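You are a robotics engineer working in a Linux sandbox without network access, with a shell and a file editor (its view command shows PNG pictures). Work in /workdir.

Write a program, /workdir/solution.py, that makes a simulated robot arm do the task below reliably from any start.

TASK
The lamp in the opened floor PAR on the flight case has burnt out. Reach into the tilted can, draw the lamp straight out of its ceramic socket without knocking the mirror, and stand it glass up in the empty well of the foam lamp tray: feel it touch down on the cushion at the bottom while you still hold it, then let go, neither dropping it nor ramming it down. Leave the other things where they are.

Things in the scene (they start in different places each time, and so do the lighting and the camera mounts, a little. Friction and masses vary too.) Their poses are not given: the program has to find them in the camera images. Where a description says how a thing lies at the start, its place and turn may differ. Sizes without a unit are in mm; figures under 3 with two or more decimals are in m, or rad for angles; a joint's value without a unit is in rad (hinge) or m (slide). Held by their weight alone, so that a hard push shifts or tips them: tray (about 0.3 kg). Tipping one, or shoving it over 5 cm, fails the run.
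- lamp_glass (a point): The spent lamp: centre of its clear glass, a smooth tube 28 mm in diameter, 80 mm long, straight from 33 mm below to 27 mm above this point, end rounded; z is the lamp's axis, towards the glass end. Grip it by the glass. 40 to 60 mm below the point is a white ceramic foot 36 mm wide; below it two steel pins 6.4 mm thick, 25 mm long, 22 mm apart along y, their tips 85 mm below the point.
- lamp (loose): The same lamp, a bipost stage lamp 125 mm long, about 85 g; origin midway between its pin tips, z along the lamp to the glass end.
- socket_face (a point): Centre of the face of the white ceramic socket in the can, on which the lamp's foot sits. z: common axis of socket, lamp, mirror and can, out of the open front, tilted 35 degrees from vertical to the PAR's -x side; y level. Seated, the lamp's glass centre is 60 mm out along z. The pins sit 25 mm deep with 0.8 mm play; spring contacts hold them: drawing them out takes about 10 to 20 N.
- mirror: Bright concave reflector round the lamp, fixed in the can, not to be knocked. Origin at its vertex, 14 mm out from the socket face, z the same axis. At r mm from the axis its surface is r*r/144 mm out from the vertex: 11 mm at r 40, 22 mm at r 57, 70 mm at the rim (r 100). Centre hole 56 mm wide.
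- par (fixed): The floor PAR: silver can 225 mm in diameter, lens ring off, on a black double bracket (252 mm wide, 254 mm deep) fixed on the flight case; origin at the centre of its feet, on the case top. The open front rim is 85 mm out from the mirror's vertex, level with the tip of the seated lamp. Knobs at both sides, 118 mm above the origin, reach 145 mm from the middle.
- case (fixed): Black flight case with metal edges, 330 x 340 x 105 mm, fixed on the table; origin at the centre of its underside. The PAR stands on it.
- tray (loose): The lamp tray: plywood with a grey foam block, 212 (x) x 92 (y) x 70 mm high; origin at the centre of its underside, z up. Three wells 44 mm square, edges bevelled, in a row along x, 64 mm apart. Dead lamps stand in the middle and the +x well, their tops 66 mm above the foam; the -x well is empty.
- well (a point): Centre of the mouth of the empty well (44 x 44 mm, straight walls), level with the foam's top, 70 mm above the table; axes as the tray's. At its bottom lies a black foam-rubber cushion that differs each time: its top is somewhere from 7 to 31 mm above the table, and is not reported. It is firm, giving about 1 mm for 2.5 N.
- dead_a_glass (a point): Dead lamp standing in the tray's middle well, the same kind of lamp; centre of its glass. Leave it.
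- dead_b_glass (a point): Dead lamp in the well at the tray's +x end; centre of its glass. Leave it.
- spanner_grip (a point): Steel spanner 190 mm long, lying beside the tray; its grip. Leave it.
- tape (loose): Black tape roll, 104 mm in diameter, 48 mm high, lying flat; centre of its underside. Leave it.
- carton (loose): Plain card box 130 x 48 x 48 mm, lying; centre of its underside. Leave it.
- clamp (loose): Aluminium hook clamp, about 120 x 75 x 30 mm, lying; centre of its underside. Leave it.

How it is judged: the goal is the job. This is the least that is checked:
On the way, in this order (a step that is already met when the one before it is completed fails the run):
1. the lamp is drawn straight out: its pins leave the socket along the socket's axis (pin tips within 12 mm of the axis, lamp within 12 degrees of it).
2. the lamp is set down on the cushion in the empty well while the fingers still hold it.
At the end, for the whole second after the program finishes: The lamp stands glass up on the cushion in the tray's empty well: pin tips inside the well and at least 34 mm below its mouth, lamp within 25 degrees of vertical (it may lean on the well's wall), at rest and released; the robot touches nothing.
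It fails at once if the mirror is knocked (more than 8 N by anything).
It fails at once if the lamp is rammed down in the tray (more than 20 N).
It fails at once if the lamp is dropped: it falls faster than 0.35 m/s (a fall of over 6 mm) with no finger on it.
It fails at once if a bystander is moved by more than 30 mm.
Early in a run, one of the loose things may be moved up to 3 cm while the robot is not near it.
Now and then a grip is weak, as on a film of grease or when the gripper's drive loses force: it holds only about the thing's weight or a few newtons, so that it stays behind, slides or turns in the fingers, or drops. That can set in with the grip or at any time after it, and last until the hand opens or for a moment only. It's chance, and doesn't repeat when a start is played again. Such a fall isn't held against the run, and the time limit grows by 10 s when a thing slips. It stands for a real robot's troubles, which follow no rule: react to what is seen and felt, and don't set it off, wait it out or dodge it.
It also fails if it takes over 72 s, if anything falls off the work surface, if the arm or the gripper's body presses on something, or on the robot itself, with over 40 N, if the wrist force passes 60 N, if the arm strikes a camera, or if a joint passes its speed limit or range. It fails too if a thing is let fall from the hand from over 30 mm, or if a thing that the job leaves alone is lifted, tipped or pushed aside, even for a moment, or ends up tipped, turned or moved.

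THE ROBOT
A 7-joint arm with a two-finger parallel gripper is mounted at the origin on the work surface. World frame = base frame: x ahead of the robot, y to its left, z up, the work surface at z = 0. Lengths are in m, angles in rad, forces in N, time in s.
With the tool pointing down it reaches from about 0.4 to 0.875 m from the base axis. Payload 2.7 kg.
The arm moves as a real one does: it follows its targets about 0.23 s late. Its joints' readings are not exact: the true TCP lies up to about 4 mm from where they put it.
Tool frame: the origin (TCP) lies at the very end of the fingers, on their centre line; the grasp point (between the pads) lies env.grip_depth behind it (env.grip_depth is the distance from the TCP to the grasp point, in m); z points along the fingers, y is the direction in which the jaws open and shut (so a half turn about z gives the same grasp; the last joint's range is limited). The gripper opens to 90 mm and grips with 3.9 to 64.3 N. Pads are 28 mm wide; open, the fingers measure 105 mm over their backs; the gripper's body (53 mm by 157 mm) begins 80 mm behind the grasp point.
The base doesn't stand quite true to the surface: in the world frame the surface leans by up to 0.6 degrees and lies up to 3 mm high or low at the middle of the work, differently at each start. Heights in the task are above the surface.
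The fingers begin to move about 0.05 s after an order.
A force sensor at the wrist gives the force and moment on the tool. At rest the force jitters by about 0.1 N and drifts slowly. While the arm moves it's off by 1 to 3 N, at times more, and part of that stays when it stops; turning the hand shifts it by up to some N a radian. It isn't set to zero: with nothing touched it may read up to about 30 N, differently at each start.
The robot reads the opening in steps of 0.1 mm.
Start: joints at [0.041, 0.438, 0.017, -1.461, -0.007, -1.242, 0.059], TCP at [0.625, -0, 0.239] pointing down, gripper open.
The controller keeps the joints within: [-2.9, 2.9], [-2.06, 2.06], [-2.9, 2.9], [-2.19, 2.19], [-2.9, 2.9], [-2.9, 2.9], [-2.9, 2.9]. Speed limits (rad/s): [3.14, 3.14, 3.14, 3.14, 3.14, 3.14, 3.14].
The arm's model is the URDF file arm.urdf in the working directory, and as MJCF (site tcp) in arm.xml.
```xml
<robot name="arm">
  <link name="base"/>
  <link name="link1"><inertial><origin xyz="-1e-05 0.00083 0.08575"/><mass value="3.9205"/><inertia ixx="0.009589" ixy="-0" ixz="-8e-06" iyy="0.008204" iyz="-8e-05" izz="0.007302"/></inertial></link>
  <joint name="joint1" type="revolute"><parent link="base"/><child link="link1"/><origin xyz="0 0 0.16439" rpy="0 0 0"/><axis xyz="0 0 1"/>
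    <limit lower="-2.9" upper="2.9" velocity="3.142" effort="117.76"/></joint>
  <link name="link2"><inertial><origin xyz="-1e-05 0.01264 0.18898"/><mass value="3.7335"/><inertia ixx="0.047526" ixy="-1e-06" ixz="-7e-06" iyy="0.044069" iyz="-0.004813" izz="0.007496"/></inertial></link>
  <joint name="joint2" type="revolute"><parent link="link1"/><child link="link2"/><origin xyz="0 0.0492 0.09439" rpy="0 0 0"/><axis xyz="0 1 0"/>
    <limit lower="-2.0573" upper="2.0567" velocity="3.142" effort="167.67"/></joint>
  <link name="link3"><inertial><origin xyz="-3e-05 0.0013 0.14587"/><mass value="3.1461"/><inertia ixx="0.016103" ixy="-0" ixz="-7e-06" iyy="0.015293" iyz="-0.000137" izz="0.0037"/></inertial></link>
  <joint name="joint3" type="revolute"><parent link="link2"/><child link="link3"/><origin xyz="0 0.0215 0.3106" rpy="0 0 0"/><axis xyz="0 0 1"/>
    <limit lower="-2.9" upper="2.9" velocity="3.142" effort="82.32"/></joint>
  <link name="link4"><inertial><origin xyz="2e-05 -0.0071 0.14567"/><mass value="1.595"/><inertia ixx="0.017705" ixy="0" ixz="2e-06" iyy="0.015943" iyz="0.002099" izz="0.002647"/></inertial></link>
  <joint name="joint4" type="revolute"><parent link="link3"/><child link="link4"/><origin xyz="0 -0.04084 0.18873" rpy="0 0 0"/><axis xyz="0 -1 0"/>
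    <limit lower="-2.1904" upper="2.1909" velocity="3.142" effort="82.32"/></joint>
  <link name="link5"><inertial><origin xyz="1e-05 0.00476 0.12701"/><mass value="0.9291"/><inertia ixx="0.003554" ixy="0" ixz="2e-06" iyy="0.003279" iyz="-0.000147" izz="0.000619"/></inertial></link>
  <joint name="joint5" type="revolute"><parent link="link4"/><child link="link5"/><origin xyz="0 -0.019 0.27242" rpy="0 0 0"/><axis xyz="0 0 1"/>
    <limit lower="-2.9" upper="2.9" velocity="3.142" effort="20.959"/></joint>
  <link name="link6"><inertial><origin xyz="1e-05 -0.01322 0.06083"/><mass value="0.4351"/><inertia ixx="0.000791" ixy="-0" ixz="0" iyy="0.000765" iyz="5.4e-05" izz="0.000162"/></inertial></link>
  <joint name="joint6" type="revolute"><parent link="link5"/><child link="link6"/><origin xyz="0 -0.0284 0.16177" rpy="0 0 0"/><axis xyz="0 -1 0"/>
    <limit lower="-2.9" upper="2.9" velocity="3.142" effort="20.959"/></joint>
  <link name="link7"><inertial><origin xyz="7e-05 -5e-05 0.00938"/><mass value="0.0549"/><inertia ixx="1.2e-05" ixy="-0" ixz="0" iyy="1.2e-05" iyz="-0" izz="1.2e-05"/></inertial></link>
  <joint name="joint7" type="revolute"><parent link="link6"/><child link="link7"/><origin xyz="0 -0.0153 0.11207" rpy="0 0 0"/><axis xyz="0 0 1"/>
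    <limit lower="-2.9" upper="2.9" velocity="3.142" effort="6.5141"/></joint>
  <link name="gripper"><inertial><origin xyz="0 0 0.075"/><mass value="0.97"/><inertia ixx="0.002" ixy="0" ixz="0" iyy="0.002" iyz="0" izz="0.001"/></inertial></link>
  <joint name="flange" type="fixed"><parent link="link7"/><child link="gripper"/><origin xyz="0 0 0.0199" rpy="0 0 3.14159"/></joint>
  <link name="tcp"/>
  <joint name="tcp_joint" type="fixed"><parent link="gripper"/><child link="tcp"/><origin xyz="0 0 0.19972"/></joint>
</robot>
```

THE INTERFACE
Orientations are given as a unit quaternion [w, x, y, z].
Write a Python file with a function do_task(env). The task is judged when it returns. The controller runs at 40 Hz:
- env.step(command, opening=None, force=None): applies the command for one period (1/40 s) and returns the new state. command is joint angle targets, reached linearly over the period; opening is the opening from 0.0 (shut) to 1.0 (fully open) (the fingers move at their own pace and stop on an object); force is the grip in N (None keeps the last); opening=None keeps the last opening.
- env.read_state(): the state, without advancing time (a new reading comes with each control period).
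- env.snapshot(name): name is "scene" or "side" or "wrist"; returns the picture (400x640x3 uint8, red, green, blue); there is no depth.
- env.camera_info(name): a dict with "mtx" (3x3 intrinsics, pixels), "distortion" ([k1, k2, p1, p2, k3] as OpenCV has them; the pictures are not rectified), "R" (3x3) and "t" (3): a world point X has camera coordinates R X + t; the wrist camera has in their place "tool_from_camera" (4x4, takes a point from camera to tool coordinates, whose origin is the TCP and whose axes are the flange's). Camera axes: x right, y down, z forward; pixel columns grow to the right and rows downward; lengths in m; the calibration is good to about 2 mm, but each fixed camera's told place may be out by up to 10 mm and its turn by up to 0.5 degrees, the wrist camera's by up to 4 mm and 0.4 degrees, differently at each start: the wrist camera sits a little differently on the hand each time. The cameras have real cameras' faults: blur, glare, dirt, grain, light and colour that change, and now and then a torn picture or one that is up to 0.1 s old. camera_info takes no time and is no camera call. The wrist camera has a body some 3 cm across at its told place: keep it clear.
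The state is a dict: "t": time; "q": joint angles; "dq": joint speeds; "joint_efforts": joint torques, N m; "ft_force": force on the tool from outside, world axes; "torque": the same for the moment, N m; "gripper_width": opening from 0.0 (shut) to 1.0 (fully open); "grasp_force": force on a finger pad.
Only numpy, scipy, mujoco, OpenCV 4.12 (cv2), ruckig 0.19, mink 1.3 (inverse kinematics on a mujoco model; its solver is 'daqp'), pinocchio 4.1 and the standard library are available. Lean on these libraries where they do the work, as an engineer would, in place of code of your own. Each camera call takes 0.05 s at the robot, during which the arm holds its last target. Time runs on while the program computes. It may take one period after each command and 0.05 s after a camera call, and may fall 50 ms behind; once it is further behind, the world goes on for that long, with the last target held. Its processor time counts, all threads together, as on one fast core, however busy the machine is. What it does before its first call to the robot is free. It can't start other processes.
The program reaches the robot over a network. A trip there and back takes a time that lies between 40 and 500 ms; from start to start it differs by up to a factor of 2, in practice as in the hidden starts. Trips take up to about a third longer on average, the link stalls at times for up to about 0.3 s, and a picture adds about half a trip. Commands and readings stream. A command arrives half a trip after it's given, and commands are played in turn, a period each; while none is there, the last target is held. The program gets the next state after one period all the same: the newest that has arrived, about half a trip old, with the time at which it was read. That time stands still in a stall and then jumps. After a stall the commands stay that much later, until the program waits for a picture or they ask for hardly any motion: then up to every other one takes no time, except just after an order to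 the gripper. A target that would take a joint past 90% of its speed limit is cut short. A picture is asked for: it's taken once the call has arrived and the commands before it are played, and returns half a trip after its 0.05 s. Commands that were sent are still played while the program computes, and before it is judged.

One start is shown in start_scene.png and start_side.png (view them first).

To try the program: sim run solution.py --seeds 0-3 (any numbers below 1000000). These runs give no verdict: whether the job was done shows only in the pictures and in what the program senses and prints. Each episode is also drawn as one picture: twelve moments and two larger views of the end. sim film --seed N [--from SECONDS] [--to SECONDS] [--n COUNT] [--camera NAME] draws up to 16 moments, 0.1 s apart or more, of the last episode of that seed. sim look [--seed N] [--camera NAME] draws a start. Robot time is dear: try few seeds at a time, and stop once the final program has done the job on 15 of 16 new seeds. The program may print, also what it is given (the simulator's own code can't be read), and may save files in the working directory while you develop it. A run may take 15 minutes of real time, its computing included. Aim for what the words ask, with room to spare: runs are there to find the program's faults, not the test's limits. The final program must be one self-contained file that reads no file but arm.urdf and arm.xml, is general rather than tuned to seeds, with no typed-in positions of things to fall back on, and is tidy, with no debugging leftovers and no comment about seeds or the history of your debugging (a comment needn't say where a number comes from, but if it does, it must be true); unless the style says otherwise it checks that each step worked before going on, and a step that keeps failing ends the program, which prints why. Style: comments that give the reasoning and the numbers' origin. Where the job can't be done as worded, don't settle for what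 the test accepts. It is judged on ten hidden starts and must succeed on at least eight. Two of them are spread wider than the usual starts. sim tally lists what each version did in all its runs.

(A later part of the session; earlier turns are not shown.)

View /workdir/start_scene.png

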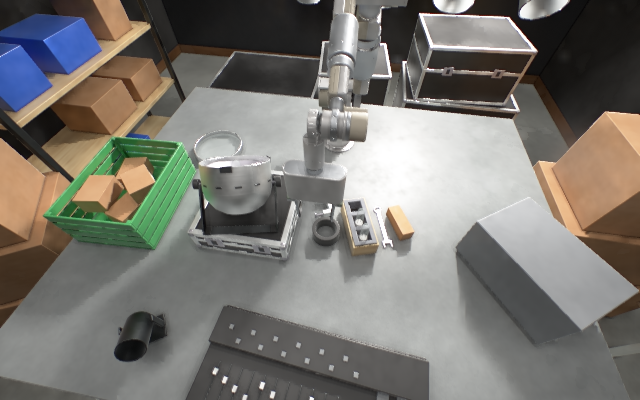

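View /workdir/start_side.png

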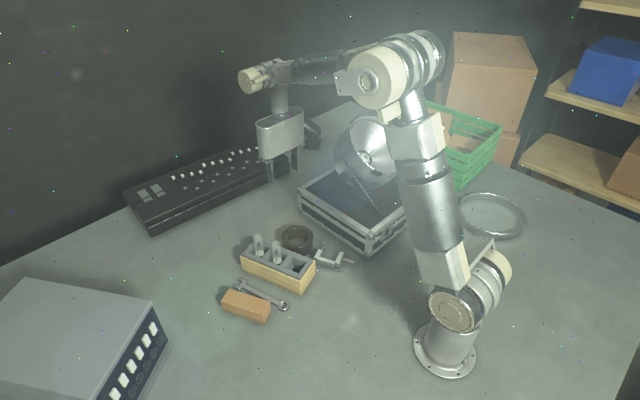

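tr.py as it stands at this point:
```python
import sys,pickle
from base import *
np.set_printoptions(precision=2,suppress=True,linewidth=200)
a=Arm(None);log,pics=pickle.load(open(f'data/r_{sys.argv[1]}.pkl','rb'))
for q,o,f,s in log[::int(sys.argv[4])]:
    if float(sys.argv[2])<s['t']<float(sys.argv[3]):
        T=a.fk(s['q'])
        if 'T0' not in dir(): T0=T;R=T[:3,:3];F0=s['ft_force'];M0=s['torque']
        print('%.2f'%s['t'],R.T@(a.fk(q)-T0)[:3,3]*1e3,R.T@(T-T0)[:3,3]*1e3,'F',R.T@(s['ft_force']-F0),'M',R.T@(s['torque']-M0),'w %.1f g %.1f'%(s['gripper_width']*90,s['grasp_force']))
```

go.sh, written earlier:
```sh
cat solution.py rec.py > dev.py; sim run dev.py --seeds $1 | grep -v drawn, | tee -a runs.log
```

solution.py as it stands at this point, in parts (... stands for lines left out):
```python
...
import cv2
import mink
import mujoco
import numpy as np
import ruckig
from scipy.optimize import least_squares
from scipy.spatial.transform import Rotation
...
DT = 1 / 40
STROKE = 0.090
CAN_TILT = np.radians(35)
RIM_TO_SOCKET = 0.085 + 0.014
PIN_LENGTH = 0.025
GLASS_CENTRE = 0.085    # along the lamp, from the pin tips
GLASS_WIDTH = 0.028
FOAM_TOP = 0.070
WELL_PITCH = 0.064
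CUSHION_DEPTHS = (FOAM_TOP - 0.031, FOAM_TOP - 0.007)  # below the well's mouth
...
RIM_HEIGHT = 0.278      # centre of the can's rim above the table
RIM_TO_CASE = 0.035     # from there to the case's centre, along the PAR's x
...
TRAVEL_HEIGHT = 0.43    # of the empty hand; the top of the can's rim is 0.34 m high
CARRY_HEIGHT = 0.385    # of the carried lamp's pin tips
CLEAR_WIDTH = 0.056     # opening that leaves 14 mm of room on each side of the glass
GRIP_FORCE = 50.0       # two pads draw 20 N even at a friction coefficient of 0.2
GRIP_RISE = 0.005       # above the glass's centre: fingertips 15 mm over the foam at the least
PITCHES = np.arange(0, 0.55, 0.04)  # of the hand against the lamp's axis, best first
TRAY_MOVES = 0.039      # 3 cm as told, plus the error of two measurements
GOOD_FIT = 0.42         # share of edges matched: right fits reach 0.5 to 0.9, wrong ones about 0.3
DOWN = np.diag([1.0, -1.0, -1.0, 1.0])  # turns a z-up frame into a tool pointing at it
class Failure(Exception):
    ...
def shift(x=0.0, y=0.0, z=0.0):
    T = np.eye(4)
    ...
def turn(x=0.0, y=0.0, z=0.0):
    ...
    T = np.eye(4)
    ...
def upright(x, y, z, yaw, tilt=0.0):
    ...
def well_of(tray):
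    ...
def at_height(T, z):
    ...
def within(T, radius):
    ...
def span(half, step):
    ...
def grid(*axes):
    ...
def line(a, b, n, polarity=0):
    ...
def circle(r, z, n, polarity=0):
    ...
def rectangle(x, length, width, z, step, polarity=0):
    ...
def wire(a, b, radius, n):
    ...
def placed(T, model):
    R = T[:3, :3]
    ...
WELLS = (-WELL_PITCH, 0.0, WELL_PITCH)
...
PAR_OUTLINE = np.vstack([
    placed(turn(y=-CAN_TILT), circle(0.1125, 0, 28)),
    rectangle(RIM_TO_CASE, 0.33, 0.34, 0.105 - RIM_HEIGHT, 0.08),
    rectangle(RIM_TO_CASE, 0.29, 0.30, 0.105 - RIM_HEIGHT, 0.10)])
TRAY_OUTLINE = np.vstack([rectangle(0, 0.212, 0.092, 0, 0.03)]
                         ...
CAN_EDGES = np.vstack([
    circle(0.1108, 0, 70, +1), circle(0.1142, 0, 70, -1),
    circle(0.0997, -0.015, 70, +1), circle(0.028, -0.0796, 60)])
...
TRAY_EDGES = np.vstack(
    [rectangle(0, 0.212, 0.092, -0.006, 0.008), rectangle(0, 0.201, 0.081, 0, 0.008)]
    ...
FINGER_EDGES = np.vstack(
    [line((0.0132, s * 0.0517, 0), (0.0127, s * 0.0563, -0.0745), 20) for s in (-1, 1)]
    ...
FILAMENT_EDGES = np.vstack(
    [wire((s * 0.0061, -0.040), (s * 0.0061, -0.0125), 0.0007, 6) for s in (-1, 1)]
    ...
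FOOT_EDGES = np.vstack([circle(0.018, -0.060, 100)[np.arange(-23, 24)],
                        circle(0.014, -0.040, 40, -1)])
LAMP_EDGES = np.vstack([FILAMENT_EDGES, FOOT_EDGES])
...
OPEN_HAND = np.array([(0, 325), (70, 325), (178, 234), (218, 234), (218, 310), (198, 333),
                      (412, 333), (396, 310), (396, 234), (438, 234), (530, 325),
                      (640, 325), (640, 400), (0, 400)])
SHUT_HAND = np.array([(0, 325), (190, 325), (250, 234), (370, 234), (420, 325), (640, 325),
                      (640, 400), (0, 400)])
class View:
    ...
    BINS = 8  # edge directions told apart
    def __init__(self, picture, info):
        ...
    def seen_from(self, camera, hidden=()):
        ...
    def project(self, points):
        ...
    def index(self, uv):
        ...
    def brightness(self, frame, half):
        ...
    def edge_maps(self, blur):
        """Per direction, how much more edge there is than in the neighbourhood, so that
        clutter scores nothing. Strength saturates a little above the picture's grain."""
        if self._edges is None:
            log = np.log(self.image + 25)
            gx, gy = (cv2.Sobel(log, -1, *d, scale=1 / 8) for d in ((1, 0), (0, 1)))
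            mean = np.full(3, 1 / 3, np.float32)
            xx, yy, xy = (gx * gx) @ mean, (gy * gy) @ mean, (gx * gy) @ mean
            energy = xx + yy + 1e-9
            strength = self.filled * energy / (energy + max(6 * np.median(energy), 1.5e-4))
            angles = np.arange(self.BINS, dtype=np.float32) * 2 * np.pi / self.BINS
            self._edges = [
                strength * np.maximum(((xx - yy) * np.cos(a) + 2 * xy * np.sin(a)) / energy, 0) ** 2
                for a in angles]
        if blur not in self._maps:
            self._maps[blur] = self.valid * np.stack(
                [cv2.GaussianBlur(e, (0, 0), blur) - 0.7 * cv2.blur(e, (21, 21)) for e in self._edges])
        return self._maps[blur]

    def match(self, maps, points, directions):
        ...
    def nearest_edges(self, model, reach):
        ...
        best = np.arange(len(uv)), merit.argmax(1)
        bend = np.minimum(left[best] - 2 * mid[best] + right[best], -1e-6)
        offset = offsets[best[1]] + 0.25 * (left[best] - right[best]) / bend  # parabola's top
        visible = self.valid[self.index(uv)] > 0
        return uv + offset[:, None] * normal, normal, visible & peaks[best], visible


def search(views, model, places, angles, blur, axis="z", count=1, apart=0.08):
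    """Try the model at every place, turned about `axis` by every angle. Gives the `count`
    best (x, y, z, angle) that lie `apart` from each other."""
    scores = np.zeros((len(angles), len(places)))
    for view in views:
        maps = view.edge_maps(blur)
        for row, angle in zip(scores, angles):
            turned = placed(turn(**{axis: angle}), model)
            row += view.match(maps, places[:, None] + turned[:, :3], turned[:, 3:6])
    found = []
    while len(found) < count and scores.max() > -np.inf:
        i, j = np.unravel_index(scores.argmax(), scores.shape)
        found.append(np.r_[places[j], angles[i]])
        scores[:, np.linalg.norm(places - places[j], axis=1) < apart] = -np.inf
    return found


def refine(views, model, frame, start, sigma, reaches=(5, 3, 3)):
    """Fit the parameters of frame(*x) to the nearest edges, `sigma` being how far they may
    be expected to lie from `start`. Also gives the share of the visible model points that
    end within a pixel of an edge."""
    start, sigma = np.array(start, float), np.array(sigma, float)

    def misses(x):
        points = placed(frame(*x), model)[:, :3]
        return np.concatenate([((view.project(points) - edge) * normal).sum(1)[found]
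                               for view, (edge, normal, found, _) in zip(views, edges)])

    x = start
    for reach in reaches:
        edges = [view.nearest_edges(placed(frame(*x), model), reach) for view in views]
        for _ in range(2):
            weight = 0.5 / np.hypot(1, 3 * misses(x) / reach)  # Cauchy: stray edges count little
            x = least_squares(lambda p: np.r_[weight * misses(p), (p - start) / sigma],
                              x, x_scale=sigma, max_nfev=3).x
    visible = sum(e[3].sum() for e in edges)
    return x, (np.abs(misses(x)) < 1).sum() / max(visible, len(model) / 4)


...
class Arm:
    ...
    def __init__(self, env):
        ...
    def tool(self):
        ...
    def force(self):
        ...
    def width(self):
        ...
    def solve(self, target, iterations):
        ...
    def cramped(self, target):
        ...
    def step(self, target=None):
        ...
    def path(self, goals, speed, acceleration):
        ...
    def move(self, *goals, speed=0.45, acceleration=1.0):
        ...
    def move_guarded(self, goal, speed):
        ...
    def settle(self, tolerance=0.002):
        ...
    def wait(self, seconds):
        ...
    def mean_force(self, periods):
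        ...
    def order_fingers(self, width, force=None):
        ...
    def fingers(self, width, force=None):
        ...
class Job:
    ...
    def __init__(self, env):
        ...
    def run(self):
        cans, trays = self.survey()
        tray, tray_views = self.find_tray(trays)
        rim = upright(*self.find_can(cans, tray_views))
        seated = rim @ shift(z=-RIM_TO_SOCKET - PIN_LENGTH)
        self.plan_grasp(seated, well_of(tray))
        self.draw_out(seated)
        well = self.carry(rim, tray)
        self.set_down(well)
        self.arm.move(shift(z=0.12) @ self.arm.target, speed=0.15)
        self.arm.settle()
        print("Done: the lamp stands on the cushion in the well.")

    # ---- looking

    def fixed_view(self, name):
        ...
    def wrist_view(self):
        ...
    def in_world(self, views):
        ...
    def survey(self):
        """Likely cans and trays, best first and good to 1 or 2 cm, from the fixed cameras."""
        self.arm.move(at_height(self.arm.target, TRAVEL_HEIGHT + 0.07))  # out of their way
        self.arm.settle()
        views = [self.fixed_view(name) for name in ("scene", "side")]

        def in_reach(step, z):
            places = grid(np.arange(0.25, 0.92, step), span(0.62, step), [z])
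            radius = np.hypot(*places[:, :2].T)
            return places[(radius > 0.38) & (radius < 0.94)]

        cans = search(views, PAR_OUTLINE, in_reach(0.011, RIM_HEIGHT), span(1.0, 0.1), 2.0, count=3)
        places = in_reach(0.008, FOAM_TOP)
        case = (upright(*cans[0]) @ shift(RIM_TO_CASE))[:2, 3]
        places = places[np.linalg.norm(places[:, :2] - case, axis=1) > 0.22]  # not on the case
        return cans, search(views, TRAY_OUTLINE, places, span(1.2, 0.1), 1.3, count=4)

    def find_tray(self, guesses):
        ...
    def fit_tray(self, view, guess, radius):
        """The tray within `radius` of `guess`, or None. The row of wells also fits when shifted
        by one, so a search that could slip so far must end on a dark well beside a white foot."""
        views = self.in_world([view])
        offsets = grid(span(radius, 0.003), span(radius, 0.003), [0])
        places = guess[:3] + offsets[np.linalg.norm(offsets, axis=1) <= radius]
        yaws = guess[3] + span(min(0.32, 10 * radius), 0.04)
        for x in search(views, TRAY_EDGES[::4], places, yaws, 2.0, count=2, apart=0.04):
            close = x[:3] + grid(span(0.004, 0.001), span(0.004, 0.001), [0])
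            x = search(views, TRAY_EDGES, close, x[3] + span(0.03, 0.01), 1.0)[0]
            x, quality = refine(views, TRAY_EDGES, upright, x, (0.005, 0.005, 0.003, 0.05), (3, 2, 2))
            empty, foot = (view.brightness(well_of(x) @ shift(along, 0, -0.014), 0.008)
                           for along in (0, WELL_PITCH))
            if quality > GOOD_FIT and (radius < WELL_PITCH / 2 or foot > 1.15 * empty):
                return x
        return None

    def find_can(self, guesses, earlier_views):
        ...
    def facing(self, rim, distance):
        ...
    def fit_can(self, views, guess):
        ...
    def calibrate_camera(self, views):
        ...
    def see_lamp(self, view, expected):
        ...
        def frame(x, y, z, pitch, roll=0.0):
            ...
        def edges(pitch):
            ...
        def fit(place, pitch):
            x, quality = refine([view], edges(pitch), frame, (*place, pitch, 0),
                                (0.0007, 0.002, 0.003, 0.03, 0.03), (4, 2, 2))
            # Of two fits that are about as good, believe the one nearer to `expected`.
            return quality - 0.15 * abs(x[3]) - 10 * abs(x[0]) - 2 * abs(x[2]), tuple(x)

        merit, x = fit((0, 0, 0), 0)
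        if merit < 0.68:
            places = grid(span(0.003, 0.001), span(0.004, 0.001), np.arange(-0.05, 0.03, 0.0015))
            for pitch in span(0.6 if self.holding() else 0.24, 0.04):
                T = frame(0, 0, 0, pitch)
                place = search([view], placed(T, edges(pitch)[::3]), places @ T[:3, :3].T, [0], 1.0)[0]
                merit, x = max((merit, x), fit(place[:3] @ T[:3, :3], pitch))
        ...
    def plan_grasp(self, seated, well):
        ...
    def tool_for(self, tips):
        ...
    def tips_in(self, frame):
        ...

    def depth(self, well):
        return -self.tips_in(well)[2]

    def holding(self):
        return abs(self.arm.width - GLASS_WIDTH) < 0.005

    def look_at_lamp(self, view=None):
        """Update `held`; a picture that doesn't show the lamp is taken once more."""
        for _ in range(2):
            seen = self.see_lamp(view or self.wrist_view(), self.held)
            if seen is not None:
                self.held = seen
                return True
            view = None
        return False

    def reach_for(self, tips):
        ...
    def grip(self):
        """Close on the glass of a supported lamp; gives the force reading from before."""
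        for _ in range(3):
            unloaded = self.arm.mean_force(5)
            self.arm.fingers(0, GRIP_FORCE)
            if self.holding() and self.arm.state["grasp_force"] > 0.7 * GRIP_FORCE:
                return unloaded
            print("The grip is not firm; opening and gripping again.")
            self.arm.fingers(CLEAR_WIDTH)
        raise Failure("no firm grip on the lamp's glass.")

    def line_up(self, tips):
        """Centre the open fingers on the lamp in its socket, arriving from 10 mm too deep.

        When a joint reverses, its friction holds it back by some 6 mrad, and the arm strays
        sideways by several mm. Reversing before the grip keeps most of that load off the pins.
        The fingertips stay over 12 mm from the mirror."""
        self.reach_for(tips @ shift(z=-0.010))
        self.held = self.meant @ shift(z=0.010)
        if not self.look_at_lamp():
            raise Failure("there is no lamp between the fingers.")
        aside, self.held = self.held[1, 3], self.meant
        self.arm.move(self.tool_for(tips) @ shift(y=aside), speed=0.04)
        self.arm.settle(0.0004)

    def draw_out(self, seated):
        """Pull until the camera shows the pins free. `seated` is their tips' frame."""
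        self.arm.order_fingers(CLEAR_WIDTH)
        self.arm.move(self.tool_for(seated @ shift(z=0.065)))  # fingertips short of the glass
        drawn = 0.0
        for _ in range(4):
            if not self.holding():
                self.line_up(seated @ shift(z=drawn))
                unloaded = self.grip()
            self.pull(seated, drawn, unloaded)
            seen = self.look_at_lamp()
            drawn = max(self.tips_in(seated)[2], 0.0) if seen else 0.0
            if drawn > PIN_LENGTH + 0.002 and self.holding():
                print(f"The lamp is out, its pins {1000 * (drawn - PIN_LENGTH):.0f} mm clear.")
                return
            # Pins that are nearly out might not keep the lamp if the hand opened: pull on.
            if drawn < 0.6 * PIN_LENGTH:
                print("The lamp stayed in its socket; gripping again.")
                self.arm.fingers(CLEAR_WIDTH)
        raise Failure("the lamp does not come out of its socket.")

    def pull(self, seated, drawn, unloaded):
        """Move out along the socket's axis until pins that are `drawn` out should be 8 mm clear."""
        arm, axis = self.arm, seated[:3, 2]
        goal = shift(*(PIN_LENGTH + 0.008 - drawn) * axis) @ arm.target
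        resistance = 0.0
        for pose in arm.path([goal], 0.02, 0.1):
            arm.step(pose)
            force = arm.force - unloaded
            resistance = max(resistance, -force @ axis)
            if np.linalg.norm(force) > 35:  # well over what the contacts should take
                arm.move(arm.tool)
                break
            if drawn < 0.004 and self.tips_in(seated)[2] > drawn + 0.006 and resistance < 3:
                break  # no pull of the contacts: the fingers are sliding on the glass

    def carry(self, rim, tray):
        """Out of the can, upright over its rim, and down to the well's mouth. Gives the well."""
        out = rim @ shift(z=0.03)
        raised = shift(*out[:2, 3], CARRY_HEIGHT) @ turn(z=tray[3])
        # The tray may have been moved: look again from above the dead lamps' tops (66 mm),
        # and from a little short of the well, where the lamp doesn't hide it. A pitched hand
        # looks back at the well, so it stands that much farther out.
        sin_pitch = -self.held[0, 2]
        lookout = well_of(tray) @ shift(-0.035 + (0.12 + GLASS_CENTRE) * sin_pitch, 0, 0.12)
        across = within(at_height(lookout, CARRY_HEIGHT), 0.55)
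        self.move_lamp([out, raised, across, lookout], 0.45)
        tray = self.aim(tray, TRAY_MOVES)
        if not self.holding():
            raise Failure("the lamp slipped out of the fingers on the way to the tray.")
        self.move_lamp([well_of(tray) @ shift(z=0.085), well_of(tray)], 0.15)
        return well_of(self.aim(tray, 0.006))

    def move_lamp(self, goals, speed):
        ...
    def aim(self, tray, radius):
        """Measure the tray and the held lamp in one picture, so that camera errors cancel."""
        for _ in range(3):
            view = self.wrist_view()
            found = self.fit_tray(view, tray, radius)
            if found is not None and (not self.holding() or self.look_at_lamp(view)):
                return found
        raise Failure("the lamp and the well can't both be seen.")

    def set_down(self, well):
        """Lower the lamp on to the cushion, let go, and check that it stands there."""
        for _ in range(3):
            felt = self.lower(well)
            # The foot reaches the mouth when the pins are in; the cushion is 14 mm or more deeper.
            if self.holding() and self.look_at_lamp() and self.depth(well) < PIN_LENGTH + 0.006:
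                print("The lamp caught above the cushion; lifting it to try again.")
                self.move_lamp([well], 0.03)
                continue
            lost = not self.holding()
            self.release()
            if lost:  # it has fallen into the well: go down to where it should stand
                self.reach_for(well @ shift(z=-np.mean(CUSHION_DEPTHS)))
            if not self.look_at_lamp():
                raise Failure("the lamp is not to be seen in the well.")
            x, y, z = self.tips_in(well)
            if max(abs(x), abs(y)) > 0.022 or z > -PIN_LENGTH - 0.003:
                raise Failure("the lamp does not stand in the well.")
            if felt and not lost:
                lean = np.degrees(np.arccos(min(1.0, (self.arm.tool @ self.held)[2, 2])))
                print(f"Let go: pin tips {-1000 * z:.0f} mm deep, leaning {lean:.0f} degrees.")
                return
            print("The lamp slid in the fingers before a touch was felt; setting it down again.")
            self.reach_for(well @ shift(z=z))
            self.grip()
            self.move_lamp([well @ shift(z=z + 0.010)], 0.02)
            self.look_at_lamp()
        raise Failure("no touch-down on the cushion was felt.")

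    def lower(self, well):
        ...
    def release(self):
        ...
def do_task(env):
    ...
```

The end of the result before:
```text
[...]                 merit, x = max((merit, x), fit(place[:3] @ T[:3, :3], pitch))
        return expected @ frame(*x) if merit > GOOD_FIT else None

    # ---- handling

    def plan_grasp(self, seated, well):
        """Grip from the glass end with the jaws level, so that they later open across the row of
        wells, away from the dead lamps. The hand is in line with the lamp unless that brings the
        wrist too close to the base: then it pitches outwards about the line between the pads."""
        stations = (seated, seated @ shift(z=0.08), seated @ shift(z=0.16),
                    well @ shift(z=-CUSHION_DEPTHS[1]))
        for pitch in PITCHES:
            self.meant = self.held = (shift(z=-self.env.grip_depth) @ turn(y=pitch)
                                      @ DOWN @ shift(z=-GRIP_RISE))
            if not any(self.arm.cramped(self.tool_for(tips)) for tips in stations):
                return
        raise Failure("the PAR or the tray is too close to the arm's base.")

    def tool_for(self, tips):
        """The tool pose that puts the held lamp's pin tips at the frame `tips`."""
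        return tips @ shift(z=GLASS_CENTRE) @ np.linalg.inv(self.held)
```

```bash
cd /workdir; python3 tr.py 92304 33.5 44 8 | cut -c1-150;  python3 -c "
import cv2,numpy as np,pickle,glob
d=pickle.load(open('data/r_92304.pkl','rb'))[1]; print([p[3]['t'] for p in d])
cv2.imwrite('m.png',np.hstack([cv2.resize(p[1][130:350,230:400,::-1],None,fx=2.2,fy=2.2,interpolation=cv2.INTER_CUBIC) for p in d[9:]]))
"; cp data/r_92304.pkl data/drop.pkl
```

View /workdir/m.png

```text
33.54 [-0.19  0.15 -6.05] [0. 0. 0.] F [0. 0. 0.] M [0. 0. 0.] w 27.5 g 10.5
33.74 [-0.24  0.15 -7.16] [-0.05  0.1  -3.91] F [-0.42  0.07 -0.11] M [ 0.01 -0.01  0.01] w 27.5 g 10.5
33.94 [-0.24  0.15 -7.16] [-0.09  0.08 -6.62] F [-0.1   0.16 -0.55] M [-0.   -0.02 -0.01] w 27.5 g 10.5
35.02 [-0.27  0.16 -7.17] [-0.18  0.09 -7.2 ] F [-0.27  0.33 -0.28] M [-0.   -0.01 -0.01] w 27.5 g 10.5
35.23 [-0.49  0.21 -7.18] [-0.2   0.07 -7.31] F [-0.14  0.16 -0.03] M [ 0.   -0.   -0.02] w 27.5 g 10.5
35.42 [-0.72  0.26 -7.2 ] [ 2.21  0.78 -9.8 ] F [ 0.36  0.2  -0.23] M [ 0.    0.04 -0.01] w 27.5 g 10.5
35.62 [-0.95  0.31 -7.22] [ 0.4   0.01 -8.24] F [-0.21  0.34  0.15] M [ 0.03 -0.03 -0.02] w 27.5 g 10.5
35.83 [-1.18  0.36 -7.23] [-0.73  0.66 -7.6 ] F [-0.16  0.21  0.22] M [ 0.02 -0.05 -0.03] w 27.5 g 10.5
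36.02 [-1.37  0.4  -7.25] [-1.31  1.1  -7.41] F [-0.34  0.15  0.04] M [ 0.04 -0.06 -0.04] w 27.5 g 10.5
36.23 [-1.35  0.4  -6.65] [-1.78  1.28 -7.34] F [-0.38 -0.03 -0.25] M [ 0.03 -0.08 -0.05] w 27.5 g 10.5
36.42 [-1.31  0.4  -5.65] [-1.8   1.36 -7.28] F [-0.34  0.19  0.08] M [ 0.04 -0.1  -0.05] w 27.5 g 10.5
36.62 [-1.27  0.4  -4.85] [-1.18  0.39 -6.64] F [-0.17 -0.02 -0.03] M [ 0.04 -0.08 -0.05] w 27.5 g 10.5
36.82 [-1.24  0.4  -4.05] [-1.01  0.35 -6.35] F [-0.09  0.33  0.07] M [ 0.04 -0.08 -0.04] w 27.5 g 10.5
37.02 [-1.21  0.4  -3.25] [-0.85  0.37 -6.11] F [-0.18  0.3  -0.  ] M [ 0.03 -0.1  -0.06] w 27.5 g 10.5
37.23 [-1.18  0.4  -2.45] [-0.74  0.4  -5.84] F [-0.11  0.22  0.05] M [ 0.05 -0.09 -0.06] w 27.5 g 10.5
37.42 [-1.14  0.4  -1.65] [-0.77  0.39 -4.62] F [-0.11  0.5   0.29] M [ 0.03 -0.07 -0.07] w 27.5 g 10.5
37.62 [-1.11  0.4  -0.85] [-1.02  0.3  -2.5 ] F [-0.52  0.14 -0.11] M [ 0.03 -0.1  -0.07] w 27.5 g 10.5
37.83 [-1.08  0.4  -0.06] [-1.07  0.27 -1.32] F [-0.16  0.29  0.11] M [ 0.03 -0.09 -0.06] w 27.5 g 10.5
38.02 [-1.05  0.4   0.74] [-1.03  0.26 -0.48] F [-0.3   0.24 -0.06] M [ 0.02 -0.09 -0.06] w 27.5 g 10.5
38.23 [-1.02  0.4   1.54] [-1.01  0.3   0.31] F [-0.15  0.27  0.15] M [ 0.04 -0.09 -0.05] w 27.5 g 10.5
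38.42 [-0.98  0.4   2.34] [-0.99  0.28  1.11] F [-0.1   0.42 -0.03] M [ 0.04 -0.09 -0.06] w 27.5 g 10.5
38.62 [-0.95  0.4   3.14] [-0.97  0.31  1.91] F [-0.4   0.25 -0.18] M [ 0.03 -0.09 -0.04] w 27.5 g 10.5
38.83 [-0.92  0.4   3.94] [-0.93  0.3   2.72] F [-0.28  0.46 -0.16] M [ 0.03 -0.1  -0.06] w 27.5 g 10.5
39.02 [-0.89  0.4   4.74] [-0.8   0.14  3.43] F [-0.51  0.41 -0.85] M [-0.02 -0.14 -0.06] w 27.5 g 10.5
39.23 [-0.85  0.4   5.54] [-0.66  0.16  4.07] F [-0.73  0.51 -1.69] M [-0.02 -0.15 -0.05] w 27.5 g 10.5
39.42 [-0.88  0.4   4.99] [-0.69  0.15  4.99] F [-0.87  0.54 -1.75] M [-0.01 -0.17 -0.05] w 27.5 g 10.5
39.62 [-0.88  0.4   4.99] [-0.78  0.11  5.39] F [-0.9   0.6  -1.83] M [-0.02 -0.18 -0.04] w 27.5 g 10.5
39.83 [-0.88  0.4   4.99] [-0.78  0.13  5.39] F [-1.05  0.6  -1.84] M [-0.02 -0.17 -0.07] w 27.5 g 10.5
40.89 [-0.88  0.4   4.99] [-0.79  0.13  5.4 ] F [-0.82  0.37 -1.82] M [-0.03 -0.16 -0.05] w 27.5 g 10.5
41.09 [-0.88  0.4   4.99] [-0.77  0.1   5.4 ] F [-0.86  0.58 -1.26] M [-0.01 -0.15 -0.05] w 27.7 g 3.9
41.29 [-0.88  0.4   4.99] [-0.8   0.11  5.41] F [-0.46  0.28 -0.79] M [ 0.02 -0.1  -0.03] w 36.9 g 0.0
41.49 [-0.88  0.4   4.99] [-0.77  0.12  5.38] F [-0.58  0.45 -0.82] M [ 0.03 -0.09 -0.05] w 55.0 g 0.0
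41.69 [-0.88  0.4   4.99] [-0.79  0.12  5.4 ] F [-0.61  0.29 -1.03] M [ 0.03 -0.1  -0.04] w 56.0 g 0.0
[1.95, 2.1417, 6.3417, 8.2083, 11.8583, 13.7083, 16.5417, 21.5833, 26.125, 27.9833, 31.4417, 34.1583, 40.0833, 42.025]
```

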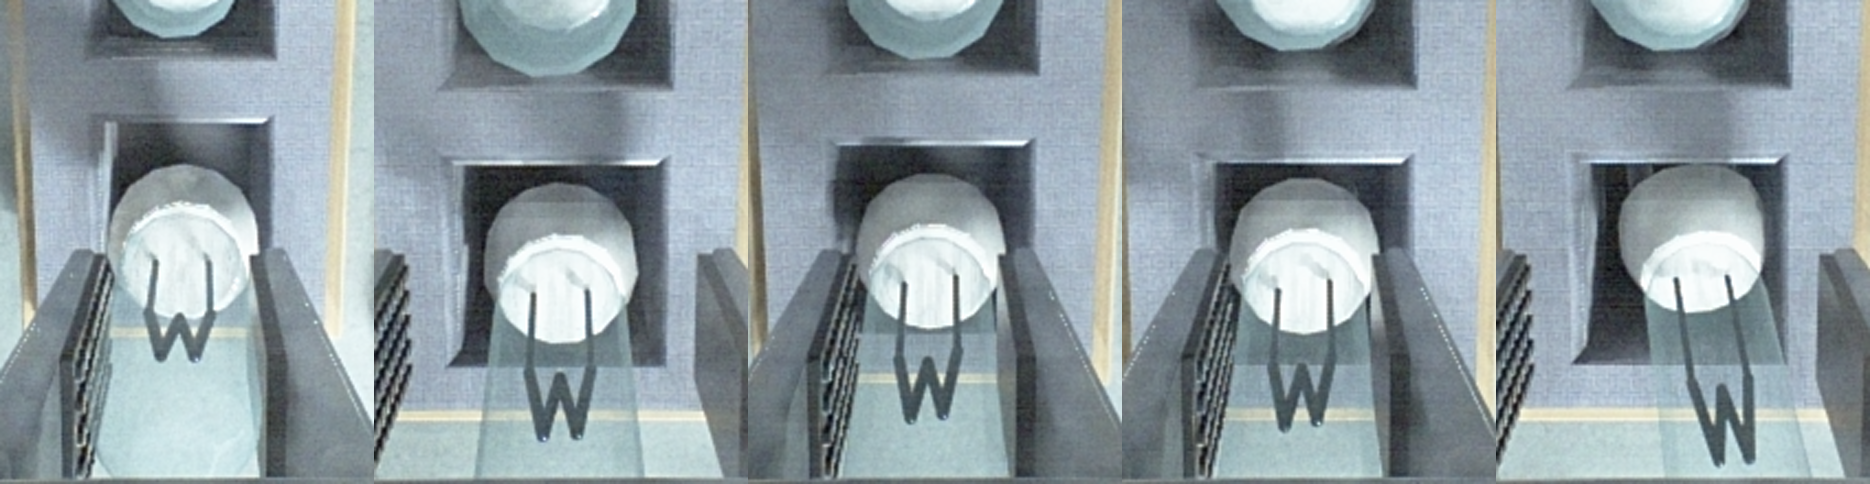

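```bash
cd /workdir; python3 - <<'E'
s=open('solution.py').read()
def rep(a,b):
    global s
    assert s.count(a)==1,(s.count(a),a)
    s=s.replace(a,b)
rep('''        self.set_down(well)
        self.arm.move(shift(z=0.12) @ self.arm.target, speed=0.15)
        self.arm.settle()
''','''        try:
            self.set_down(well)
        finally:
            if not self.holding():
                self.arm.move(shift(z=0.12) @ self.arm.target, speed=0.15)
                self.arm.settle()
''')
rep('''            self.reach_for(well @ shift(z=z))
            self.grip()
            self.move_lamp([well @ shift(z=z + 0.010)], 0.02)
''','''            self.reach_for(self.arm.tool @ self.held @ shift(z=-GLASS_CENTRE))  # as it leans
            self.grip()
            self.move_lamp([well @ shift(z=z + 0.012)], 0.03)
''')
rep('''    def look_at_lamp(''','''    def firm(self):
        return self.holding() and self.arm.state["grasp_force"] > 0.7 * GRIP_FORCE

    def look_at_lamp(''')
rep('''if self.holding() and self.arm.state["grasp_force"] > 0.7 * GRIP_FORCE:
                return unl''','''if self.firm():
                return unl''')
rep('if drawn < 0.6 * PIN_LENGTH:','if drawn < PIN_LENGTH - (0.010 if self.firm() else 0.005):')
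a=s.index('            if np.linalg.norm(force) > 35');b=s.index('    def carry(')
s=s[:a]+'''            travel = self.tips_in(seated)[2]
            jammed = np.linalg.norm(force) > 35  # well over what the contacts should take
            sliding = drawn < 0.004 and travel > drawn + 0.006 and resistance < 3
            failing = not self.firm() and travel < 0.015  # while the socket can still keep the lamp
            if jammed or sliding or failing:
                arm.move(shift(*(travel - PIN_LENGTH - 0.008) * axis) @ goal)  # stop right here
                return

'''+s[b:]
rep('''def search(views, model, places, angles, blur, axis="z", count=1, apart=0.08):
    """Try the model at every place, turned about `axis` by every angle. Gives the `count`
    best (x, y, z, angle) that lie `apart` from each other."""
    scores = np.zeros((len(angles), len(places)))''','''def search(views, model, places, yaws, blur, count=1, apart=0.08):
    """Try the model at every place and yaw, with edges blurred by `blur` pixels. Gives the
    `count` best (x, y, z, yaw) that lie `apart` from each other."""
    scores = np.zeros((len(yaws), len(places)))''')
rep('''row, angle in zip(scores, angles):
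            turned = placed(turn(**{axis: angle}), model)''','''row, yaw in zip(scores, yaws):
            turned = placed(turn(z=yaw), model)''')
rep('angles[i]','yaws[i]');rep('sigma, reaches=(5, 3, 3)):','sigma, reaches):')
rep('''            self._maps[blur] = self.valid * np.stack(
                [cv2.GaussianBlur(e, (0, 0), blur) - 0.7 * cv2.blur(e, (21, 21)) for e in self._edges])''','''            self._maps[blur] = self.valid * np.stack(
                [cv2.GaussianBlur(e, (0, 0), blur) - 0.7 * cv2.blur(e, (21, 21))
                 for e in self._edges])''')
rep('upright, x, (0.005, 0.005, 0.003, 0.05), (3, 2, 2))','upright, x,\n                                (0.005, 0.005, 0.003, 0.05), (3, 2, 2))')
rep('''                place = search([view], placed(T, edges(pitch)[::3]), places @ T[:3, :3].T, [0], 1.0)[0]
''','''                model = placed(T, edges(pitch)[::3])
                place = search([view], model, places @ T[:3, :3].T, [0], 1.0)[0]
''')
rep('good to 1 or 2 cm','good to about 2 cm')
open('solution.py','w').write(s)
E
cat solution.py rec.py inj.py > devi.py; sim run devi.py --seeds 6 | cut -c1-170; sim run solution.py --seeds 100-107 | sed 's/(forces.*limit)//' | tee final.log
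```

```text
seed 6: ran (44.43 s, 4.59 s of it while the program computed)
  peaks (forces smoothed over 0.04 s; joint_speed as a share of its limit): {'wrist_N': 7.55, 'joint_speed': 0.52}
  printed:
    The lamp is out, its pins 11 mm clear.
    The lamp slid in the fingers before a touch was felt; setting it down again.
    Touch of 1.9 N, 45 mm deep.
    Let go: pin tips 40 mm deep, leaning 4 degrees.
    Done: the lamp stands on the cushion in the well.
    data/r_92304.pkl
seed 6 drawn, picture: /workdir/pics/film_42_6.png
1 run
seed 100: ran (44.18 s, 4.28 s of it while the program computed)
  peaks : {'wrist_N': 7.72, 'joint_speed': 0.56}
  printed:
    The lamp is out, its pins 15 mm clear.
    Touch of 3.8 N, 52 mm deep.
    Let go: pin tips 54 mm deep, leaning 2 degrees.
    Done: the lamp stands on the cushion in the well.
seed 101: ran (45.83 s, 3.27 s of it while the program computed)
  peaks : {'wrist_N': 6.57, 'joint_speed': 0.56}
  printed:
    The lamp is out, its pins 6 mm clear.
    Touch of 4.2 N, 67 mm deep.
    Let go: pin tips 64 mm deep, leaning 2 degrees.
    Done: the lamp stands on the cushion in the well.
seed 102: ran (52.24 s, 5.31 s of it while the program computed)
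  peaks : {'wrist_N': 6.41, 'joint_speed': 0.53}
  printed:
    The lamp stayed in its socket; gripping again.
    The lamp is out, its pins 8 mm clear.
    Touch of 4.4 N, 63 mm deep.
    Let go: pin tips 63 mm deep, leaning 1 degrees.
    Done: the lamp stands on the cushion in the well.
seed 103: ran (42.23 s, 4.19 s of it while the program computed)
  peaks : {'wrist_N': 6.41, 'joint_speed': 0.51}
  printed:
    The lamp is out, its pins 9 mm clear.
    Touch of 4.5 N, 44 mm deep.
    Let go: pin tips 41 mm deep, leaning 0 degrees.
    Done: the lamp stands on the cushion in the well.
seed 104: ran (47.31 s, 4.62 s of it while the program computed)
  peaks : {'wrist_N': 7.59, 'joint_speed': 0.51}
  printed:
    The grip is not firm; opening and gripping again.
    The grip is not firm; opening and gripping again.
    The lamp is out, its pins 7 mm clear.
    Touch of 3.8 N, 58 mm deep.
    Let go: pin tips 55 mm deep, leaning 0 degrees.
    Done: the lamp stands on the cushion in the well.
seed 105: ran (42.95 s, 3.98 s of it while the program computed)
  peaks : {'wrist_N': 7.7, 'joint_speed': 0.49}
  printed:
    The lamp is out, its pins 12 mm clear.
    Touch of 3.9 N, 60 mm deep.
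    Let go: pin tips 59 mm deep, leaning 0 degrees.
    Done: the lamp stands on the cushion in the well.
seed 106: ran (43.58 s, 4.18 s of it while the program computed)
  peaks : {'wrist_N': 6.79, 'joint_speed': 0.55}
  printed:
    The lamp is out, its pins 15 mm clear.
    Touch of 7.3 N, 45 mm deep.
    Let go: pin tips 47 mm deep, leaning 0 degrees.
    Done: the lamp stands on the cushion in the well.
seed 107: ran (44.6 s, 4.34 s of it while the program computed)
  peaks : {'wrist_N': 6.75, 'joint_speed': 0.53}
  printed:
    The lamp is out, its pins 16 mm clear.
    Touch of 3.8 N, 55 mm deep.
    Let go: pin tips 58 mm deep, leaning 1 degrees.
    Done: the lamp stands on the cushion in the well.
seed 100 drawn, picture: /workdir/pics/film_50_100.png
seed 101 drawn, picture: /workdir/pics/film_50_101.png
seed 102 drawn, picture: /workdir/pics/film_50_102.png
seed 103 drawn, picture: /workdir/pics/film_50_103.png
seed 104 drawn, picture: /workdir/pics/film_50_104.png
seed 105 drawn, picture: /workdir/pics/film_50_105.png
seed 106 drawn, picture: /workdir/pics/film_50_106.png
seed 107 drawn, picture: /workdir/pics/film_50_107.png
8 run
```

```bash
cd /workdir; python3 tr.py 92304 32 43 12 | cut -c1-140; sh go.sh 107; cat > t15.py <<'E'
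from solution import *
import pickle,glob,os,base
np.set_printoptions(precision=2,suppress=True,linewidth=200)
f=max(glob.glob('data/r_*'),key=os.path.getmtime);pics=pickle.load(open(f,'rb'))[1];A=base.Arm(None)
J=Job.__new__(Job);J.camera=pics[2][2]['tool_from_camera'];J.calibrate_camera([View(p[1],p[2]) for p in pics[2:6]]);print((J.camera-pics[2][2]['tool_from_camera'])[:3,3]*1e3)
print('tilt',np.arccos(-A.fk(pics[7][3]['q'])[2,2]))
pitch=round((CAN_TILT-np.arccos(-A.fk(pics[7][3]['q'])[2,2]))/.04)*.04
meant=shift(z=-.0115)@turn(y=pitch)@DOWN@shift(z=-GRIP_RISE);r=[]
for i in (6,7,8,9):
    J.holding=lambda:i>6;v=View(pics[i][1],pics[i][2]);e=meant@shift(z=.01*(i==6));L=J.see_lamp(v,e);E=np.linalg.inv(e)@L;print(i,E[:3,3]*1e3,cv2.Rodrigues(E[:3,:3])[0].ravel()*1e3)
    fr=lambda x,y,z,a,b:shift(x,y,z)@turn(b,a)
    for z in (-.004,0,.004,.008):
        x,q=refine([v],LAMP_EDGES,fr,(E[0,3]+(z-E[2,3])*.38,E[1,3],z,0,0),(.003,.003,1e-5,.03,.03),(4,3,2,2));print('    ',x*1e3,q.round(2))
    im=cv2.resize(v.image[...,::-1].astype(np.uint8),None,fx=3,fy=3);v.seen_from(J.camera)
    for p in v.project(placed(L,LAMP_EDGES)[:,:3]): cv2.circle(im,tuple((p*3+1.5).astype(int).tolist()),1,(0,0,255),-1)
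    r.append(im[480:930,760:1130])
cv2.imwrite('m.png',np.hstack(r))
E
python3 t15.py
```

View /workdir/m.png

```text
32.22 [-3.54  2.54 -5.72] [0. 0. 0.] F [0. 0. 0.] M [0. 0. 0.] w 56.0 g 0.0
32.52 [-3.54  2.54 -5.72] [-3.54  2.89 -5.66] F [ 0.39 -0.34 -0.29] M [ 0.02 -0.05 -0.03] w 54.6 g 0.0
32.82 [-3.54  2.54 -5.72] [-3.76  3.09 -5.58] F [ 0.55 -0.7  -0.13] M [ 0.12 -0.04 -0.04] w 27.2 g 50.0
33.12 [-2.13  2.3  -7.65] [-3.83  3.08 -5.67] F [ 0.56 -0.47 -0.03] M [ 0.06 -0.05 -0.05] w 27.8 g 10.4
33.42 [  1.08   1.77 -12.05] [-4.51  2.93 -9.2 ] F [ 0.12 -0.15  0.67] M [ 0.06 -0.06 -0.03] w 27.7 g 10.4
33.72 [  4.3    1.25 -16.45] [  0.28   3.44 -12.82] F [-0.02 -0.17  0.2 ] M [-0.01 -0.02 -0.  ] w 27.7 g 10.4
34.02 [  5.43   1.06 -18.01] [  3.94   1.89 -16.23] F [ 0.36 -0.43  0.47] M [-0.02  0.04  0.01] w 27.7 g 10.4
34.31 [  5.43   1.06 -18.01] [  5.51   0.65 -17.71] F [ 0.72 -0.26  0.85] M [-0.01  0.07  0.02] w 27.7 g 10.4
35.47 [  5.51   1.07 -18.01] [  5.57   0.78 -17.99] F [ 0.64 -0.24  0.75] M [-0.02  0.06  0.03] w 27.7 g 10.4
35.77 [  5.83   1.1  -18.03] [  5.63   0.66 -18.06] F [ 0.6  -0.18  0.83] M [-0.02  0.07  0.02] w 27.7 g 10.4
36.07 [  6.01   1.12 -18.04] [  6.1    0.55 -17.94] F [ 0.1  -0.4   0.56] M [-0.04  0.1   0.03] w 27.7 g 10.4
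36.37 [  5.98   1.12 -16.44] [  6.39   0.5  -17.74] F [ 0.38 -0.07  0.82] M [-0.05  0.12  0.04] w 27.7 g 10.4
36.67 [  5.96   1.12 -15.24] [  6.17   0.19 -16.59] F [ 0.38 -0.    0.64] M [-0.04  0.11  0.04] w 27.7 g 10.4
36.96 [  5.94   1.12 -14.04] [  6.03   0.08 -15.77] F [ 0.48 -0.24  0.78] M [-0.04  0.1   0.04] w 27.7 g 10.4
37.27 [  5.92   1.12 -12.84] [  6.87   1.5  -14.92] F [ 0.24 -0.02  0.85] M [-0.05  0.1   0.04] w 27.7 g 10.4
37.57 [  5.9    1.12 -11.64] [  7.37   1.65 -13.82] F [ 0.36 -0.17  0.76] M [-0.04  0.12  0.05] w 27.7 g 10.4
37.87 [  5.88   1.12 -10.44] [  6.06   1.27 -11.83] F [0.57 0.18 0.8 ] M [-0.04  0.1   0.04] w 27.7 g 10.4
38.17 [ 5.86  1.12 -9.24] [  5.87   1.18 -10.5 ] F [ 0.67 -0.18  0.82] M [-0.04  0.1   0.03] w 27.7 g 10.4
38.47 [ 5.84  1.12 -8.04] [ 5.82  1.22 -9.3 ] F [ 0.42 -0.    0.67] M [-0.04  0.1   0.05] w 27.7 g 10.4
38.77 [ 5.82  1.13 -6.84] [ 5.82  1.16 -8.08] F [ 0.58 -0.16  0.53] M [-0.05  0.09  0.05] w 27.7 g 10.4
39.07 [ 5.8   1.13 -5.64] [ 5.92  1.18 -7.07] F [ 0.11 -0.4  -0.7 ] M [0.   0.06 0.03] w 27.7 g 10.4
39.37 [ 5.81  1.13 -6.  ] [ 5.89  1.21 -5.85] F [ 0.26 -0.27 -1.09] M [-0.03  0.06  0.05] w 27.7 g 10.4
39.66 [ 5.81  1.13 -6.  ] [ 5.81  1.22 -5.67] F [ 0.28 -0.23 -1.16] M [-0.03  0.07  0.04] w 27.7 g 10.4
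40.15 [ 5.81  1.13 -6.  ] [ 5.78  1.18 -5.67] F [ 0.3  -0.11 -0.81] M [-0.03  0.08  0.05] w 27.7 g 3.9
40.45 [ 5.81  1.13 -6.  ] [ 5.79  1.16 -5.65] F [ 0.14 -0.28 -0.04] M [-0.04  0.08  0.03] w 33.4 g 0.0
40.74 [ 5.81  1.13 -6.  ] [ 5.82  1.18 -5.65] F [ 0.21 -0.22 -0.13] M [-0.03  0.08  0.06] w 55.7 g 0.0
41.53 [ 5.81  1.13 -6.17] [ 5.8   1.22 -5.65] F [ 0.21 -0.15 -0.03] M [-0.04  0.09  0.04] w 56.0 g 0.0
41.83 [  6.35   1.1  -37.87] [ 5.03  0.95 -5.73] F [ 0.72  0.03 -0.17] M [-0.05  0.1   0.04] w 56.0 g 0.0
42.13 [  7.11   1.07 -82.87] [  4.81   0.98 -34.54] F [ 0.11  0.2  -0.21] M [-0.03  0.11  0.05] w 56.0 g 0.0
42.42 [   7.79    1.04 -123.38] [  6.97   1.6  -79.9 ] F [ 0.54 -0.47 -0.44] M [-0.02  0.1   0.06] w 56.0 g 0.0
42.73 [   7.83    1.04 -125.98] [   8.06    1.87 -119.24] F [ 0.98 -0.61 -0.59] M [-0.02  0.11  0.04] w 56.0 g 0.0
seed 107: ran (43.23 s, 3.69 s of it while the program computed)
  peaks (forces smoothed over 0.04 s; joint_speed as a share of its limit): {'wrist_N': 6.79, 'joint_speed': 0.53}
  printed:
    The lamp is out, its pins 12 mm clear.
    Touch of 3.7 N, 59 mm deep.
    Let go: pin tips 60 mm deep, leaning 1 degrees.
    Done: the lamp stands on the cushion in the well.
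    data/r_130659.pkl
1 run
[-0.41 -1.62 -2.12]
tilt 0.6110887319970172
6 [-2.69  1.41  1.51] [-12.09 -13.4   -0.  ]
     [ -4.71   1.48  -4.   -20.95  -7.06] 0.62
     [ -2.91   1.39   0.    -7.83 -11.77] 0.7
     [ -1.15   1.29   4.     7.06 -10.13] 0.72
     [ 0.48  1.21  8.   20.57 -8.68] 0.68
7 [-0.6   0.01  3.63] [-7.71  1.29  0.  ]
     [ -4.24   0.15  -4.   -21.4   -6.01] 0.62
     [-2.65  0.08  0.   -8.45 -5.03] 0.7
     [-0.97 -0.    4.    5.25 -5.  ] 0.75
     [ 0.73 -0.09  8.   20.53 -4.39] 0.74
8 [-0.69  0.01  3.51] [-5.24 14.83  0.  ]
     [ -4.3    0.21  -4.   -20.    -7.35] 0.77
     [-2.67  0.12  0.   -6.11 -6.59] 0.87
     [-0.99  0.04  4.    7.13 -6.21] 0.89
     [ 0.62 -0.04  8.   20.51 -5.72] 0.84
9 [-0.57  0.    3.89] [-5.63  9.77  0.  ]
     [ -4.28   0.22  -4.   -26.27  -7.91] 0.79
     [ -2.72   0.16   0.   -13.06  -7.86] 0.84
     [-1.02  0.06  4.    1.31 -6.97] 0.84
     [ 0.6  -0.01  8.   15.35 -6.32] 0.83
```

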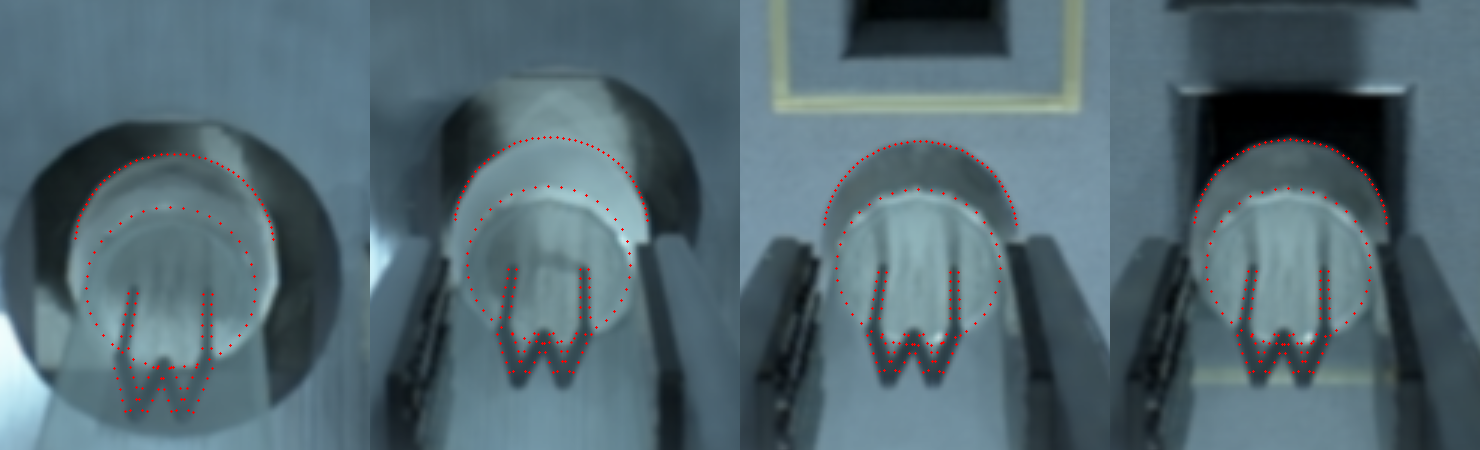

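```bash
cd /workdir; python3 - <<'E'
s=open('solution.py').read()
def rep(a,b):
    global s
    assert s.count(a)==1,(s.count(a),a)
    s=s.replace(a,b)
rep('''        self.held = self.meant @ shift(z=0.010)
''','''        self.held = expected = self.meant @ shift(z=0.010)
''')
rep('''        aside, self.held = self.held[1, 3], self.meant
        self.arm.move(self.tool_for(tips) @ shift(y=aside), speed=0.04)
''','''        # The picture gives the lamp's direction well but not its distance, which the socket does.
        eye, seen = ((np.linalg.inv(expected) @ T)[:3, 3] for T in (self.camera, self.held))
        aside = eye + (seen - eye) * eye[2] / (eye[2] - seen[2])
        self.held = self.meant
        self.arm.move(self.tool_for(tips @ shift(*np.clip(aside, -0.004, 0.004))), speed=0.04)
''')
rep('''        for _ in range(3):
            unloaded =''','''        for _ in range(5):
            unloaded =''')
open('solution.py','w').write(s)
E
sim run solution.py --seeds 200-207 | sed 's/(forces.*limit)//' | tee final.log | grep -v 'printed\|drawn,'
```

```text
seed 200: ran (45.29 s, 3.12 s of it while the program computed)
  peaks : {'wrist_N': 8.42, 'joint_speed': 0.51}
    The lamp is out, its pins 8 mm clear.
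    Touch of 5.3 N, 64 mm deep.
    Let go: pin tips 61 mm deep, leaning 0 degrees.
    Done: the lamp stands on the cushion in the well.
seed 201: ran (42.58 s, 4.25 s of it while the program computed)
  peaks : {'wrist_N': 7.32, 'joint_speed': 0.5}
    The lamp is out, its pins 14 mm clear.
    Touch of 4.0 N, 45 mm deep.
    Let go: pin tips 45 mm deep, leaning 0 degrees.
    Done: the lamp stands on the cushion in the well.
seed 202: ran (45.88 s, 4.66 s of it while the program computed)
  peaks : {'wrist_N': 6.87, 'joint_speed': 0.45}
    The lamp is out, its pins 8 mm clear.
    Touch of 4.2 N, 67 mm deep.
    Let go: pin tips 66 mm deep, leaning 3 degrees.
    Done: the lamp stands on the cushion in the well.
seed 203: ran (40.93 s, 3.66 s of it while the program computed)
  peaks : {'wrist_N': 6.57, 'joint_speed': 0.59}
    The lamp is out, its pins 8 mm clear.
    Touch of 4.2 N, 48 mm deep.
    Let go: pin tips 46 mm deep, leaning 1 degrees.
    Done: the lamp stands on the cushion in the well.
seed 204: ran (41.61 s, 3.42 s of it while the program computed)
  peaks : {'wrist_N': 7.36, 'joint_speed': 0.53}
    The lamp is out, its pins 9 mm clear.
    Touch of 7.4 N, 50 mm deep.
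    Let go: pin tips 50 mm deep, leaning 0 degrees.
    Done: the lamp stands on the cushion in the well.
seed 205: ran (44.67 s, 3.19 s of it while the program computed)
  peaks : {'wrist_N': 7.21, 'joint_speed': 0.5}
    The lamp is out, its pins 8 mm clear.
    Touch of 3.9 N, 66 mm deep.
    Let go: pin tips 65 mm deep, leaning 1 degrees.
    Done: the lamp stands on the cushion in the well.
seed 206: ran (42.05 s, 3.48 s of it while the program computed)
  peaks : {'wrist_N': 6.77, 'joint_speed': 0.59}
    The lamp is out, its pins 8 mm clear.
    Touch of 3.8 N, 51 mm deep.
    Let go: pin tips 49 mm deep, leaning 1 degrees.
    Done: the lamp stands on the cushion in the well.
seed 207: ran (43.68 s, 3.54 s of it while the program computed)
  peaks : {'wrist_N': 7.65, 'joint_speed': 0.46}
    The lamp is out, its pins 8 mm clear.
    Touch of 4.6 N, 61 mm deep.
    Let go: pin tips 59 mm deep, leaning 1 degrees.
    Done: the lamp stands on the cushion in the well.
8 run
```

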